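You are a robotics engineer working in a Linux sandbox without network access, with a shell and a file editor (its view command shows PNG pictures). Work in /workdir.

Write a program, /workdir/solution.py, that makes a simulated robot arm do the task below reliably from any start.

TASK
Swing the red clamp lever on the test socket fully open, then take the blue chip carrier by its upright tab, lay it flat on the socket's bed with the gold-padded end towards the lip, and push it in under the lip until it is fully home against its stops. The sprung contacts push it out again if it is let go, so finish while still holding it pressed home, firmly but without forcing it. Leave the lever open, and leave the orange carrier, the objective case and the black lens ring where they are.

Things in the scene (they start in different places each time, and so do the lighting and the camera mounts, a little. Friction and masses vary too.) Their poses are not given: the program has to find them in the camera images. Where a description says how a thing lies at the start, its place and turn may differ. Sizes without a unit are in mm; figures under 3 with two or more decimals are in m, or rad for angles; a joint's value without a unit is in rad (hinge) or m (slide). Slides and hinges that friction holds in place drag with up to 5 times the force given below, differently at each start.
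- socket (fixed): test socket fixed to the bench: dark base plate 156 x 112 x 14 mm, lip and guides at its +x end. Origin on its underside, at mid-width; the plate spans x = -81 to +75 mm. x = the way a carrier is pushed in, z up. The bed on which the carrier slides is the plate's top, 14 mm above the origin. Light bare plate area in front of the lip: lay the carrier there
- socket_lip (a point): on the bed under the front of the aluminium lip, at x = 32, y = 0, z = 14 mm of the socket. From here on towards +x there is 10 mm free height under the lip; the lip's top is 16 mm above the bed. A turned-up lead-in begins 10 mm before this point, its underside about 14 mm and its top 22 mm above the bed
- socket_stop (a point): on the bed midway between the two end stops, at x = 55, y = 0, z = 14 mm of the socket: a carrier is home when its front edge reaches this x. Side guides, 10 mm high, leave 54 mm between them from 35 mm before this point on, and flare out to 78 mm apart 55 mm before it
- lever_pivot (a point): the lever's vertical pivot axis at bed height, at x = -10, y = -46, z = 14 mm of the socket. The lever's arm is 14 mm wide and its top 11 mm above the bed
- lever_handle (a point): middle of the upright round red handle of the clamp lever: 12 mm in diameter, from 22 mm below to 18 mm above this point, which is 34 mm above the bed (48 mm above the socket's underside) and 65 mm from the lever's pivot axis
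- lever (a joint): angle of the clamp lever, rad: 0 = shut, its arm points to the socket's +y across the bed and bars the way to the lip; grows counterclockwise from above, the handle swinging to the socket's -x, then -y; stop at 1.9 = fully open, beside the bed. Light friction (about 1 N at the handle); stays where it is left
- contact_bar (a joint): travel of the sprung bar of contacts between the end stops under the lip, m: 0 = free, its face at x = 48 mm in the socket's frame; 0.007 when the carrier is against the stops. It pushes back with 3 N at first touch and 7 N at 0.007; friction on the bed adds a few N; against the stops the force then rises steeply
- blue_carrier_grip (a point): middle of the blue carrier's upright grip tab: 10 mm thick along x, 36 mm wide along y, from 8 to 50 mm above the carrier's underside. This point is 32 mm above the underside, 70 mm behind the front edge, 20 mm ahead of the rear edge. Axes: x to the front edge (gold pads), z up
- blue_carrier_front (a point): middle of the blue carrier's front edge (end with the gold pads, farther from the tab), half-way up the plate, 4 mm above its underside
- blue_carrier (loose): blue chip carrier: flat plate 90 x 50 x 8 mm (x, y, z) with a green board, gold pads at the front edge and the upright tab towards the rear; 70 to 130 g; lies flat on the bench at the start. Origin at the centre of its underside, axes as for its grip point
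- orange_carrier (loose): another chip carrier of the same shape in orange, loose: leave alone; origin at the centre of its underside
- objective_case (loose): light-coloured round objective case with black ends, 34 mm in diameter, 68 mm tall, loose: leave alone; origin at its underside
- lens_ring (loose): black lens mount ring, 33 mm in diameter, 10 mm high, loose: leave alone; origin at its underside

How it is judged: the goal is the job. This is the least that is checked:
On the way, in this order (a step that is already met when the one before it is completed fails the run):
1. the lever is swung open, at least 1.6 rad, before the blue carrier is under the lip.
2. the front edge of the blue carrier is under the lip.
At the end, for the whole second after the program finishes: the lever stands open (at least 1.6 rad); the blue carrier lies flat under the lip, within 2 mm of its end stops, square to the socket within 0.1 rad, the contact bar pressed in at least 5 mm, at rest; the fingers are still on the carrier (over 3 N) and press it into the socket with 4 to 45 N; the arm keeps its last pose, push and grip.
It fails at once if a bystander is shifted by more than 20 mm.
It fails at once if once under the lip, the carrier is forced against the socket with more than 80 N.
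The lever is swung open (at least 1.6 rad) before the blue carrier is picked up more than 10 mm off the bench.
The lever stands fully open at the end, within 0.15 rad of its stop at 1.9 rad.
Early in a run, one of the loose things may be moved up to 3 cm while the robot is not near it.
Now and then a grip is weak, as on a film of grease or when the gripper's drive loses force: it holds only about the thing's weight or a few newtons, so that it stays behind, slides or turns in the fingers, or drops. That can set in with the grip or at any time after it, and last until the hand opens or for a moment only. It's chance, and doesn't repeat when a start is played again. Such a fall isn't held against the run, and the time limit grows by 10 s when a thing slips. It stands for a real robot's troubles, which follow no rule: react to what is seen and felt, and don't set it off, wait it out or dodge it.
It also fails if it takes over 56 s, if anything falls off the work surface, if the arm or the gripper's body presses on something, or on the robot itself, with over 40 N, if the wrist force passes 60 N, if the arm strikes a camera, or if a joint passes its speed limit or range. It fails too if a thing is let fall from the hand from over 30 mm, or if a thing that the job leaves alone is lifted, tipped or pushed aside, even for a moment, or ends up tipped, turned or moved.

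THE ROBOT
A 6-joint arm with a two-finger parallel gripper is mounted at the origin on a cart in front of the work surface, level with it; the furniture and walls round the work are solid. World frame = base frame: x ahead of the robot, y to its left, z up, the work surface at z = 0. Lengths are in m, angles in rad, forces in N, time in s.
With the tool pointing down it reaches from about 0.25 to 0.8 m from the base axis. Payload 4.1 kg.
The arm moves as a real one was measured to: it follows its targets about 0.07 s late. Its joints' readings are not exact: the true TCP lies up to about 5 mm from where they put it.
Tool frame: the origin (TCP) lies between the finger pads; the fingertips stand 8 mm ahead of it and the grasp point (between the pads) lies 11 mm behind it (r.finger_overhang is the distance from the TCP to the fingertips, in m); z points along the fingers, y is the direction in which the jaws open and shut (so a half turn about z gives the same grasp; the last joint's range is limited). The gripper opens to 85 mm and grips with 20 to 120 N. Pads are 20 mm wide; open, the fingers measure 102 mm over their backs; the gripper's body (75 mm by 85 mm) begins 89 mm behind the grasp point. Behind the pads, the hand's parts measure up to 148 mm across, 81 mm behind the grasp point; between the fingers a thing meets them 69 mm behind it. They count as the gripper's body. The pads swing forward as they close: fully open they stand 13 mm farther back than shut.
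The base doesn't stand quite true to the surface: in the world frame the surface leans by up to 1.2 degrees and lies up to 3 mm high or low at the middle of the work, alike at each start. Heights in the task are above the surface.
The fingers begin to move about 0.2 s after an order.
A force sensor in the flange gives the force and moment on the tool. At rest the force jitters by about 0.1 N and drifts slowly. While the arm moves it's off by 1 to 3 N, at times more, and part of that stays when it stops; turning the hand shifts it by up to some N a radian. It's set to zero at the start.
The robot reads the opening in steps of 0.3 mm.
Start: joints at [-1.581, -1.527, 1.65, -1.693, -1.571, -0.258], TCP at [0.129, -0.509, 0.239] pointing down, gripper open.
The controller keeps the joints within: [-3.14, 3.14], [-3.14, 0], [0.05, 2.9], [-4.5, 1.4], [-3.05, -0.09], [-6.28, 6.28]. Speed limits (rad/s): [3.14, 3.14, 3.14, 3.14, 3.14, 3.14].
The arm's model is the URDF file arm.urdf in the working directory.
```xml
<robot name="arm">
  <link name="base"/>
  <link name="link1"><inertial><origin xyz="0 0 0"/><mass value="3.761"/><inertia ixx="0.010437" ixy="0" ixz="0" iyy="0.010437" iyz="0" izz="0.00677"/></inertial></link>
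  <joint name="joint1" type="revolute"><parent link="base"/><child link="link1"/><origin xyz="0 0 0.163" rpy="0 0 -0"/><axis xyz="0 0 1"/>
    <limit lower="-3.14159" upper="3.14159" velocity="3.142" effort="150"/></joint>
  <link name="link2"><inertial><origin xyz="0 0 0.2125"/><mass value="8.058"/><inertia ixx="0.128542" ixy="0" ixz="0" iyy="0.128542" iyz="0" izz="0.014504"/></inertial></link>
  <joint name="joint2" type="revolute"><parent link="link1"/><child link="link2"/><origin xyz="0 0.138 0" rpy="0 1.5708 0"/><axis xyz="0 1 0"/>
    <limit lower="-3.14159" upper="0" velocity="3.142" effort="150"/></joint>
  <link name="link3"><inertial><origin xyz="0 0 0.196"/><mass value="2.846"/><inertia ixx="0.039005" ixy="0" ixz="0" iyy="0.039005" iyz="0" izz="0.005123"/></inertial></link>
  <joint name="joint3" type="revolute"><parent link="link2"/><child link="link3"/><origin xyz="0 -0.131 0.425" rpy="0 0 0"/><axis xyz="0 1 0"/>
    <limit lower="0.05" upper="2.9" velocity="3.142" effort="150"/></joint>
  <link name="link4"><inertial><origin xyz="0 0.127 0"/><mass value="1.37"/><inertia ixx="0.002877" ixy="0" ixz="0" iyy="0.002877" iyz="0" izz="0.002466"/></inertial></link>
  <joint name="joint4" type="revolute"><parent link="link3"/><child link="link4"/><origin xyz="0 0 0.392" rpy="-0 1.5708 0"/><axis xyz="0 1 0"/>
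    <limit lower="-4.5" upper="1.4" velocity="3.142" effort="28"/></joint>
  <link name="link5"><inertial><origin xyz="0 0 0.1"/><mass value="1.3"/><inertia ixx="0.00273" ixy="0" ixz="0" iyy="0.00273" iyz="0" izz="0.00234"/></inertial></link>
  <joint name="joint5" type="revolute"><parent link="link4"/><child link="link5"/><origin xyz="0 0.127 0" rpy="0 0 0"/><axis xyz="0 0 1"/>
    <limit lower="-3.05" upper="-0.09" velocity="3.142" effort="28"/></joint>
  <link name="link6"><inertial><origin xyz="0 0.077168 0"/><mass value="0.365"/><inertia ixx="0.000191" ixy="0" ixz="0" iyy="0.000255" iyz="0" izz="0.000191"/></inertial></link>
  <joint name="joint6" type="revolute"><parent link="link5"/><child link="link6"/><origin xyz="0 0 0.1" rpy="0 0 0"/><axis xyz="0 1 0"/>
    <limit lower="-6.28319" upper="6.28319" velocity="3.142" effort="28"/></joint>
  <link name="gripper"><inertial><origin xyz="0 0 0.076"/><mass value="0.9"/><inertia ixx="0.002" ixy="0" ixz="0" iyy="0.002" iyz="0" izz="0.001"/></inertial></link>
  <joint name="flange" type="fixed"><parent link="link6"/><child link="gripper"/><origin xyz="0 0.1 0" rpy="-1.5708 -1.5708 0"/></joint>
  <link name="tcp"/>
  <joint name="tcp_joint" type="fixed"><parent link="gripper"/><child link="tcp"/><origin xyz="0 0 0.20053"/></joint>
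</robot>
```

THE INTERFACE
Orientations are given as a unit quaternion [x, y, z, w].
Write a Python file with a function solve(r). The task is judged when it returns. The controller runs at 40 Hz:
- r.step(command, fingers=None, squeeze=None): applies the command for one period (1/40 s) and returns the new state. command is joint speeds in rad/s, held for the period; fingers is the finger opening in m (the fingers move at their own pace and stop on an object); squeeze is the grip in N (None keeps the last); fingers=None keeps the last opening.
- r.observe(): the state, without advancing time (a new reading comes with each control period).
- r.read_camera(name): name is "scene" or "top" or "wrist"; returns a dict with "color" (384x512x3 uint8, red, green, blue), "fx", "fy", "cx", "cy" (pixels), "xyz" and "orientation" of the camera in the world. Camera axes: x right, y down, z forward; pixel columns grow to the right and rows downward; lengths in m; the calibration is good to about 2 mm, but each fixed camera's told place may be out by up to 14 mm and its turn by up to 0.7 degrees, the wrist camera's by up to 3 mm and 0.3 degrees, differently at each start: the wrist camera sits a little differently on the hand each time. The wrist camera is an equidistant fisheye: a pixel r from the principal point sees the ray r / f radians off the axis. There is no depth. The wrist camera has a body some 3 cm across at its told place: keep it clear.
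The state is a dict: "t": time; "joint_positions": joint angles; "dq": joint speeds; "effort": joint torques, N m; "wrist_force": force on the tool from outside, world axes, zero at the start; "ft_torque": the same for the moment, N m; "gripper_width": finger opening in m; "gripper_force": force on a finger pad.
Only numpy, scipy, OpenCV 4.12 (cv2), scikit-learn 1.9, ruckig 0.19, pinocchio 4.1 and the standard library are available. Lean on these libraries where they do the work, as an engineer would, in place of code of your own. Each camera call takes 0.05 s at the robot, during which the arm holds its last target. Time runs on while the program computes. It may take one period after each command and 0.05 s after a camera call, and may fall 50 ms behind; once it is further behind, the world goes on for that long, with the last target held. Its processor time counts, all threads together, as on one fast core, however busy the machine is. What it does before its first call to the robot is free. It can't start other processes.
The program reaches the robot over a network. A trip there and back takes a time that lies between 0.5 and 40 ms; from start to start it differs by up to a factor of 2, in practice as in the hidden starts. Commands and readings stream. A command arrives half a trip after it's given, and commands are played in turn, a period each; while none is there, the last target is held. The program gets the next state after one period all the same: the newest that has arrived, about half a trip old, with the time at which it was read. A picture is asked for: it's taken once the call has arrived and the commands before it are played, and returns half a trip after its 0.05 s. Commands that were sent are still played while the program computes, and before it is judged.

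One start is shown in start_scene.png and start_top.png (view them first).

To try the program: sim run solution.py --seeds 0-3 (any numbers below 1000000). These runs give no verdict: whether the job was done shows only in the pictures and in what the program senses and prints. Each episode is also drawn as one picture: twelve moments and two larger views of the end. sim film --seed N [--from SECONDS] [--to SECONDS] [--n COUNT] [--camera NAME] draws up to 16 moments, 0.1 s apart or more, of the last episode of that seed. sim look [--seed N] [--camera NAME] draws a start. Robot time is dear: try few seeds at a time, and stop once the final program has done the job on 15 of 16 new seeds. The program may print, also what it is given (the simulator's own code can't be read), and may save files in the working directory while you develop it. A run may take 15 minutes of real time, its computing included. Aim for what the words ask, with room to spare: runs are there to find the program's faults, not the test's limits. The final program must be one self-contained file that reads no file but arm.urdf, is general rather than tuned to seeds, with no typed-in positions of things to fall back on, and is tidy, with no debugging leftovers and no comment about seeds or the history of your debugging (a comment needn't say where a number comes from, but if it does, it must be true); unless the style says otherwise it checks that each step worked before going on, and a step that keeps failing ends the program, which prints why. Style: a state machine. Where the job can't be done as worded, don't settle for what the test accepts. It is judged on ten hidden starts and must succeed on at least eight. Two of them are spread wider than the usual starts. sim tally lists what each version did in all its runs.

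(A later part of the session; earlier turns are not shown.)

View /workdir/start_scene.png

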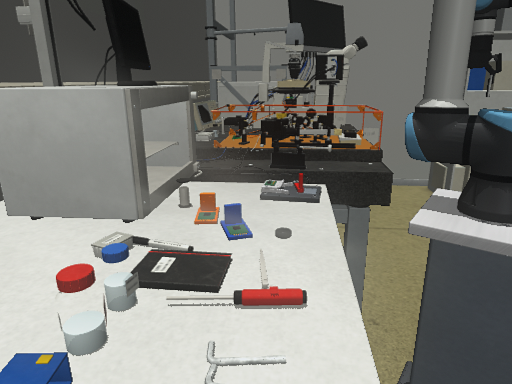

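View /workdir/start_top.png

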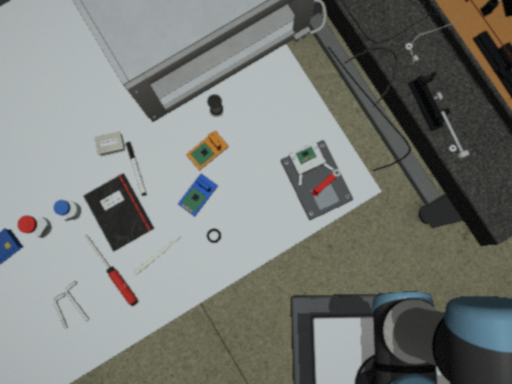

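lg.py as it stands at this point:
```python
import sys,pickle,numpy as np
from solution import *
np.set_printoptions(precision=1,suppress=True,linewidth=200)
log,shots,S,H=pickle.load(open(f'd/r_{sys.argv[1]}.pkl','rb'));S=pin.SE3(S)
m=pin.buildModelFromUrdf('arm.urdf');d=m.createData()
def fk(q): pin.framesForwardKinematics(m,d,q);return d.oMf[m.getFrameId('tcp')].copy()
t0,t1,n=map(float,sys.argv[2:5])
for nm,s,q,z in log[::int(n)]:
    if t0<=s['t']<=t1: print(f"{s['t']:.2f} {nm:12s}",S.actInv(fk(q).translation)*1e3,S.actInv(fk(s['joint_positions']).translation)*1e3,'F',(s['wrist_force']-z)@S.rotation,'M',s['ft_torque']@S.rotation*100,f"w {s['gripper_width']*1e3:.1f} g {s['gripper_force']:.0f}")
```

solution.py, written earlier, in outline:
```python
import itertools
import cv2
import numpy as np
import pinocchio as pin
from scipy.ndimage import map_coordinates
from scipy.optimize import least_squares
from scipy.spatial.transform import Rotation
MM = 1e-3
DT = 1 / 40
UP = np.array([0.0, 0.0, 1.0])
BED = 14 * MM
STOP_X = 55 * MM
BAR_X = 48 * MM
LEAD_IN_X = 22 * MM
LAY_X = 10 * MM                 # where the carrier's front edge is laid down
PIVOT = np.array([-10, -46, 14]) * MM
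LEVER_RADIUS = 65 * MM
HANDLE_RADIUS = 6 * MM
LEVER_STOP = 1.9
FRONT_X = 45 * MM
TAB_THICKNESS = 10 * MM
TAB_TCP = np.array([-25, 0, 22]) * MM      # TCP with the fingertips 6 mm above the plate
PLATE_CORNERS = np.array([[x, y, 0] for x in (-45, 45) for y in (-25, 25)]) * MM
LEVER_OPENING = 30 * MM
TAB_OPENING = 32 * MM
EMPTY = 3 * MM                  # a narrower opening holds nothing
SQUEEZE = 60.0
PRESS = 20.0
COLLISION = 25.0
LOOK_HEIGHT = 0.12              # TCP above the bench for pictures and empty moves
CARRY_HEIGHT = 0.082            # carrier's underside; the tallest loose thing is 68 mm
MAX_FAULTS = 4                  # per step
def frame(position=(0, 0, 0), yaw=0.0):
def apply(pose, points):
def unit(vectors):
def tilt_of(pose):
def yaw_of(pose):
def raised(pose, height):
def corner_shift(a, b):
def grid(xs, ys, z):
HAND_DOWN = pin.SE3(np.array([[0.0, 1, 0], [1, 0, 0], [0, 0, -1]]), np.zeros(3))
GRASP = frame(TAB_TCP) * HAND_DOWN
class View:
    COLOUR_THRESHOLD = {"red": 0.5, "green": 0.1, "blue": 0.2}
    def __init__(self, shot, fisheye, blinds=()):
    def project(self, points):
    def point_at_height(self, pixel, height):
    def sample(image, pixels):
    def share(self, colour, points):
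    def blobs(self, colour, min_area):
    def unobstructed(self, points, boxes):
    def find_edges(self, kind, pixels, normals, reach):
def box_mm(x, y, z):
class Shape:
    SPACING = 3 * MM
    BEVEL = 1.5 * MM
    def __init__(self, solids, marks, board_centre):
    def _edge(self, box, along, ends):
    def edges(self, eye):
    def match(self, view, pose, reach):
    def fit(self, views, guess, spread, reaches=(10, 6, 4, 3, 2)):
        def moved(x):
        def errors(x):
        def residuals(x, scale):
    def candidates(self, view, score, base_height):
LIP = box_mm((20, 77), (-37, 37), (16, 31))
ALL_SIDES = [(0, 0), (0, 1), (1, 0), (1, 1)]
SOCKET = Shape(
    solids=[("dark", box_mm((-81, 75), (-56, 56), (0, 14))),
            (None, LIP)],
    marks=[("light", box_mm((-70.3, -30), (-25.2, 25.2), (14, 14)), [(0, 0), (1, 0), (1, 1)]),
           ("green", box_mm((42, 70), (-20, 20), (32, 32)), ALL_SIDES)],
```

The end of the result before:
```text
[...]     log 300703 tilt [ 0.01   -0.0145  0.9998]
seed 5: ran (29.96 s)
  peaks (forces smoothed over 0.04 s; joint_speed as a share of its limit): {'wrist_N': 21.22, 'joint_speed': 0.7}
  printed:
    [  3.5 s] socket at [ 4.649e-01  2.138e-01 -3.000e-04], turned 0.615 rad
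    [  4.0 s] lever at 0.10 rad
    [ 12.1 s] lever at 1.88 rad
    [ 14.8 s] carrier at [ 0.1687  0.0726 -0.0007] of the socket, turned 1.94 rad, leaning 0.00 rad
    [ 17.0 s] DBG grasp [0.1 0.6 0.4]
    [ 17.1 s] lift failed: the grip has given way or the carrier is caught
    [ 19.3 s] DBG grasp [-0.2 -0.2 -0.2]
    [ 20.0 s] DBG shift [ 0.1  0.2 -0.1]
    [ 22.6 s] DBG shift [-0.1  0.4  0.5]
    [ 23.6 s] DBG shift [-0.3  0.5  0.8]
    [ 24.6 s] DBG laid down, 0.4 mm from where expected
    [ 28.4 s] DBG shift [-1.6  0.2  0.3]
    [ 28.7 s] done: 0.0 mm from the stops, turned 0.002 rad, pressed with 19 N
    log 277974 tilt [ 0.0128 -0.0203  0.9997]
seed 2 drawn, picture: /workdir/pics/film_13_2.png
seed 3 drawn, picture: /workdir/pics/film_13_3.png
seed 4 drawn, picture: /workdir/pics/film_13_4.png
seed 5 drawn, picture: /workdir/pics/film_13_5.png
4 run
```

```bash
cd /workdir; python lg.py 290624 20.9 26 4; sim film --seed 2 --from 17 --to 26 --n 12 --camera wrist
```

View /workdir/pics/film_13_5.png

```text
20.98 lay          [-60.2  -0.5  41.6] [-60.3  -0.5  42.1] F [0.4 0.  0.1] M [-1.7 -1.5  2.3] w 7.2 g 62
21.08 lay          [-60.2  -0.5  40.8] [-60.3  -0.5  41.3] F [0.7 0.6 0.2] M [-2.1 -0.4  3.1] w 7.2 g 62
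21.18 lay          [-60.2  -0.5  40. ] [-60.3  -0.5  40.4] F [-0.2  0.5  0.4] M [-1.7 -1.7  2.4] w 7.2 g 62
21.28 lay          [-60.2  -0.5  39.2] [-60.3  -0.5  39.6] F [0.  0.6 0.2] M [-1.7 -2.   2.3] w 7.2 g 62
21.38 lay          [-60.2  -0.5  38.4] [-60.3  -0.5  38.8] F [ 0.4  0.2 -0. ] M [-2.  -2.   2.4] w 7.2 g 62
21.48 lay          [-60.2  -0.5  37.6] [-60.3  -0.5  38.1] F [0.  0.1 0.5] M [-2.1 -2.5  2.8] w 7.2 g 62
21.58 push         [-60.   -0.5  37.2] [-60.   -0.6  37.5] F [-1.5 -0.4  9. ] M [ 4.5 43.9  3.5] w 7.2 g 63
21.68 push         [-58.9  -0.5  37.3] [-59.5  -0.5  37.6] F [-1.7  0.3  7.7] M [21.3 44.8  4.5] w 7.2 g 63
21.78 push         [-57.   -0.5  37.4] [-58.2  -0.5  37.6] F [-1.2 -0.1  5.2] M [15.3 30.8  4. ] w 7.2 g 63
21.88 push         [-55.   -0.5  37.5] [-56.3  -0.5  37.6] F [-1.2 -1.1  4.6] M [11.8 24.7  3.2] w 7.2 g 62
21.98 push         [-53.   -0.5  37.5] [-54.3  -0.5  37.6] F [-0.8 -0.5  3.6] M [ 9.1 21.5  3.6] w 7.2 g 62
22.08 push         [-51.   -0.5  37.5] [-52.3  -0.5  37.6] F [-0.4 -0.3  3.2] M [ 8.1 20.1  3.6] w 7.2 g 62
22.18 push         [-49.   -0.5  37.5] [-50.3  -0.5  37.6] F [-0.7  0.8  3.4] M [ 6.1 16.6  4.7] w 7.2 g 62
22.28 push         [-47.   -0.5  37.6] [-48.3  -0.5  37.6] F [-0.7  0.2  3.1] M [ 5.6 14.1  3.6] w 7.2 g 62
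22.38 push         [-45.   -0.5  37.6] [-46.3  -0.5  37.6] F [-0.1 -0.5  2.9] M [ 5.2 12.9  2.7] w 7.2 g 62
22.48 push         [-43.   -0.5  37.5] [-44.4  -0.5  37.6] F [-0.9 -0.2  1.9] M [ 4.  11.2  2.5] w 7.2 g 62
22.58 push         [-41.   -0.5  37.5] [-42.4  -0.5  37.6] F [-0.8 -0.8  2. ] M [ 6.  12.3  2.4] w 7.2 g 62
22.68 push         [-39.   -0.5  37.5] [-40.4  -0.5  37.6] F [-0.5  0.4  2.5] M [ 3.5 11.9  3.1] w 7.2 g 62
22.78 push         [-37.   -0.5  37.5] [-38.4  -0.5  37.6] F [-1.2  0.4  2.7] M [ 4.3 12.   4.3] w 7.2 g 62
22.88 push         [-35.   -0.5  37.5] [-36.4  -0.5  37.6] F [-0.7  0.   2.2] M [ 4.2 11.3  3.1] w 7.2 g 62
22.98 push         [-33.   -0.5  37.5] [-34.4  -0.5  37.5] F [-0.8  0.4  2.1] M [ 4.3 11.1  3.2] w 7.2 g 62
23.08 push         [-31.   -0.5  37.5] [-32.4  -0.5  37.5] F [-0.6  0.3  2. ] M [ 4.8 10.4  3. ] w 7.2 g 62
23.18 push         [-29.   -0.5  37.5] [-30.4  -0.5  37.5] F [-0.3  0.   2.4] M [ 2.9 11.   2.4] w 7.2 g 62
23.28 push         [-27.   -0.5  37.4] [-28.4  -0.5  37.5] F [-0.9  0.5  2.4] M [ 3.3 11.   4.1] w 7.2 g 62
23.38 push         [-25.   -0.5  37.4] [-26.4  -0.5  37.5] F [-0.3  0.5  2.2] M [ 3.  10.   3.5] w 7.2 g 62
23.48 push         [-23.   -0.5  37.4] [-24.4  -0.5  37.5] F [-0.6 -0.1  2.2] M [3.5 9.3 2.2] w 7.2 g 62
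23.58 push         [-21.   -0.5  37.4] [-22.4  -0.5  37.5] F [-0.5 -0.2  2.2] M [3.3 9.  3.7] w 7.2 g 62
23.68 push         [-19.5  -0.5  37.4] [-20.7  -0.5  37.4] F [-4.7 -0.5  5.5] M [ -7.3 134.7   3.4] w 7.2 g 63
23.78 push         [-18.4  -0.5  37.5] [-19.4  -0.6  37.4] F [-6.  -0.5  6. ] M [-10.  154.2   3.4] w 7.2 g 63
23.88 push         [-17.6  -0.5  37.5] [-18.5  -0.6  37.4] F [-6.1 -0.8  6.2] M [-12.1 166.9   2.5] w 7.2 g 63
23.98 push         [-16.9  -0.5  37.5] [-17.8  -0.5  37.4] F [-6.7 -0.5  5.5] M [-14.  177.7   3.4] w 7.2 g 63
24.08 push         [-16.3  -0.5  37.6] [-17.3  -0.6  37.4] F [-6.7 -0.6  5.8] M [-14.9 185.9   2.7] w 7.2 g 63
24.18 push         [-15.7  -0.5  37.6] [-16.7  -0.5  37.4] F [-6.5 -0.6  5.6] M [-15.4 195.1   3.2] w 7.2 g 63
24.28 push         [-15.2  -0.5  37.6] [-16.1  -0.6  37.4] F [-7.4 -1.   5.3] M [-16.1 203.5   2.9] w 7.2 g 63
24.38 push         [-14.6  -0.5  37.6] [-15.6  -0.6  37.4] F [-7.8 -0.9  5.5] M [-17.5 211.9   2.7] w 7.2 g 63
24.48 push         [-14.   -0.5  37.7] [-15.1  -0.6  37.4] F [-8.8 -1.   6.5] M [-24.  245.2   2.8] w 7.2 g 63
24.58 push         [-13.7  -0.5  37.7] [-14.9  -0.6  37.4] F [-15.3  -2.   11.3] M [-39.  424.9   4.1] w 7.2 g 63
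24.68 push         [-13.5  -0.6  37.8] [-14.9  -0.6  37.4] F [-17.2  -1.9  11.8] M [-40.  477.5   3.4] w 7.2 g 63
24.78 push         [-13.4  -0.6  37.9] [-14.8  -0.6  37.5] F [-17.6  -2.   11.3] M [-39.9 489.6   2.6] w 7.2 g 63
24.88 push         [-13.3  -0.6  38. ] [-14.8  -0.6  37.5] F [-17.9  -1.8  11. ] M [-39.  501.4   2.6] w 7.2 g 63
24.98 push         [-13.2  -0.6  38.1] [-14.8  -0.6  37.5] F [-18.4  -2.1  10.9] M [-38.4 513.9   2.8] w 7.2 g 63
25.08 push         [-13.1  -0.6  38.1] [-14.7  -0.6  37.6] F [-18.4  -2.   10.5] M [-38.  521.5   2.4] w 7.2 g 63
25.18 push         [-13.1  -0.6  38.2] [-14.7  -0.6  37.6] F [-18.6  -1.9  10.4] M [-38.  529.3   2.9] w 7.2 g 63
25.28 confirm      [-13.1  -0.6  38.2] [-14.7  -0.6  37.6] F [-19.   -1.9  10.3] M [-37.6 534.6   2.5] w 7.2 g 63
25.45 confirm      [-13.1  -0.6  38.2] [-14.7  -0.6  37.6] F [-18.9  -1.8  10.1] M [-38.1 534.5   3.7] w 7.2 g 63
25.55 confirm      [-13.1  -0.6  38.2] [-14.7  -0.6  37.6] F [-19.3  -1.9  10.1] M [-38.1 534.8   2.9] w 7.2 g 63
picture: /workdir/pics/part_0_2.png
```

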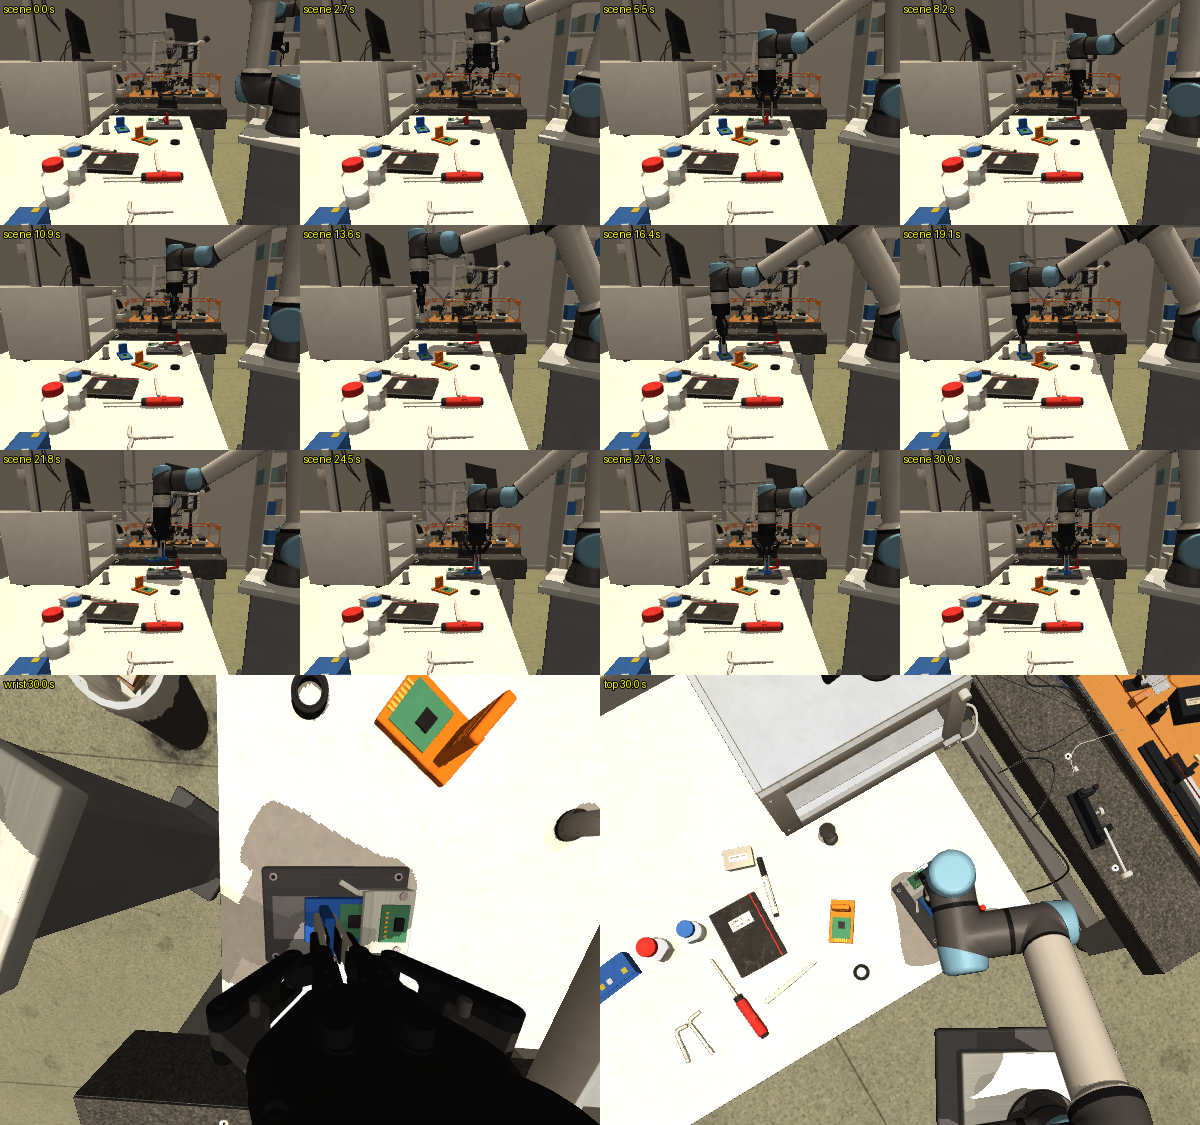

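```bash
cd /workdir; mkdir -p L; for s in $(seq 100 159); do f=$(sim look --seed $s --camera top | awk '{print $2}'); mv $f L/$s.png; done
cat > t4.py <<'E'
from solution import *
import pickle,glob
c=pickle.load(open('d/p0.pkl','rb'))['top'];I=[];A=[]
for f in sorted(glob.glob('L/*.png')):
    im=cv2.imread(f);c['color']=im[...,::-1].copy();v=View(c,False)
    S=SOCKET.candidates(v,socket_score,0);C=CARRIER.candidates(v,carrier_score,0)
    sc=[round(float(socket_score(v,lambda p:apply(x,p))),2) for x in S];cc=[round(float(carrier_score(v,lambda p:apply(x,p))),2) for x in C]
    if len(S)!=1 or len(C)!=1 or min(sc+cc)<.7:print(f,sc,cc)
    for P,pts in((S,[[-81,-56,14],[75,-56,14],[95,0,14],[75,56,14],[-81,56,14]]),(C,[[-45,-25,8],[45,-25,8],[60,0,8],[45,25,8],[-45,25,8]])):
        if P:cv2.polylines(im,[v.project(apply(P[0],np.array(pts)*MM)).round().astype('i4')],True,(255,0,255))
    if S and C:A.append([*S[0].translation[:2],yaw_of(S[0]),*C[0].translation[:2],yaw_of(C[0])%6.283,*S[0].actInv(C[0].translation)[:2]])
    I.append(im[50:280,110:410])
print(np.min(A,0).round(2),np.max(A,0).round(2))
cv2.imwrite('m.png',np.vstack([np.hstack(I[i:i+7]) for i in range(0,56,7)]))
E
python t4.py
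```

View /workdir/m.png

```text
L/116.png [] [0.98]
[ 0.39  0.12  0.35  0.29  0.3   1.8  -0.21  0.04] [0.58 0.34 0.8  0.57 0.5  3.05 0.24 0.28]
```

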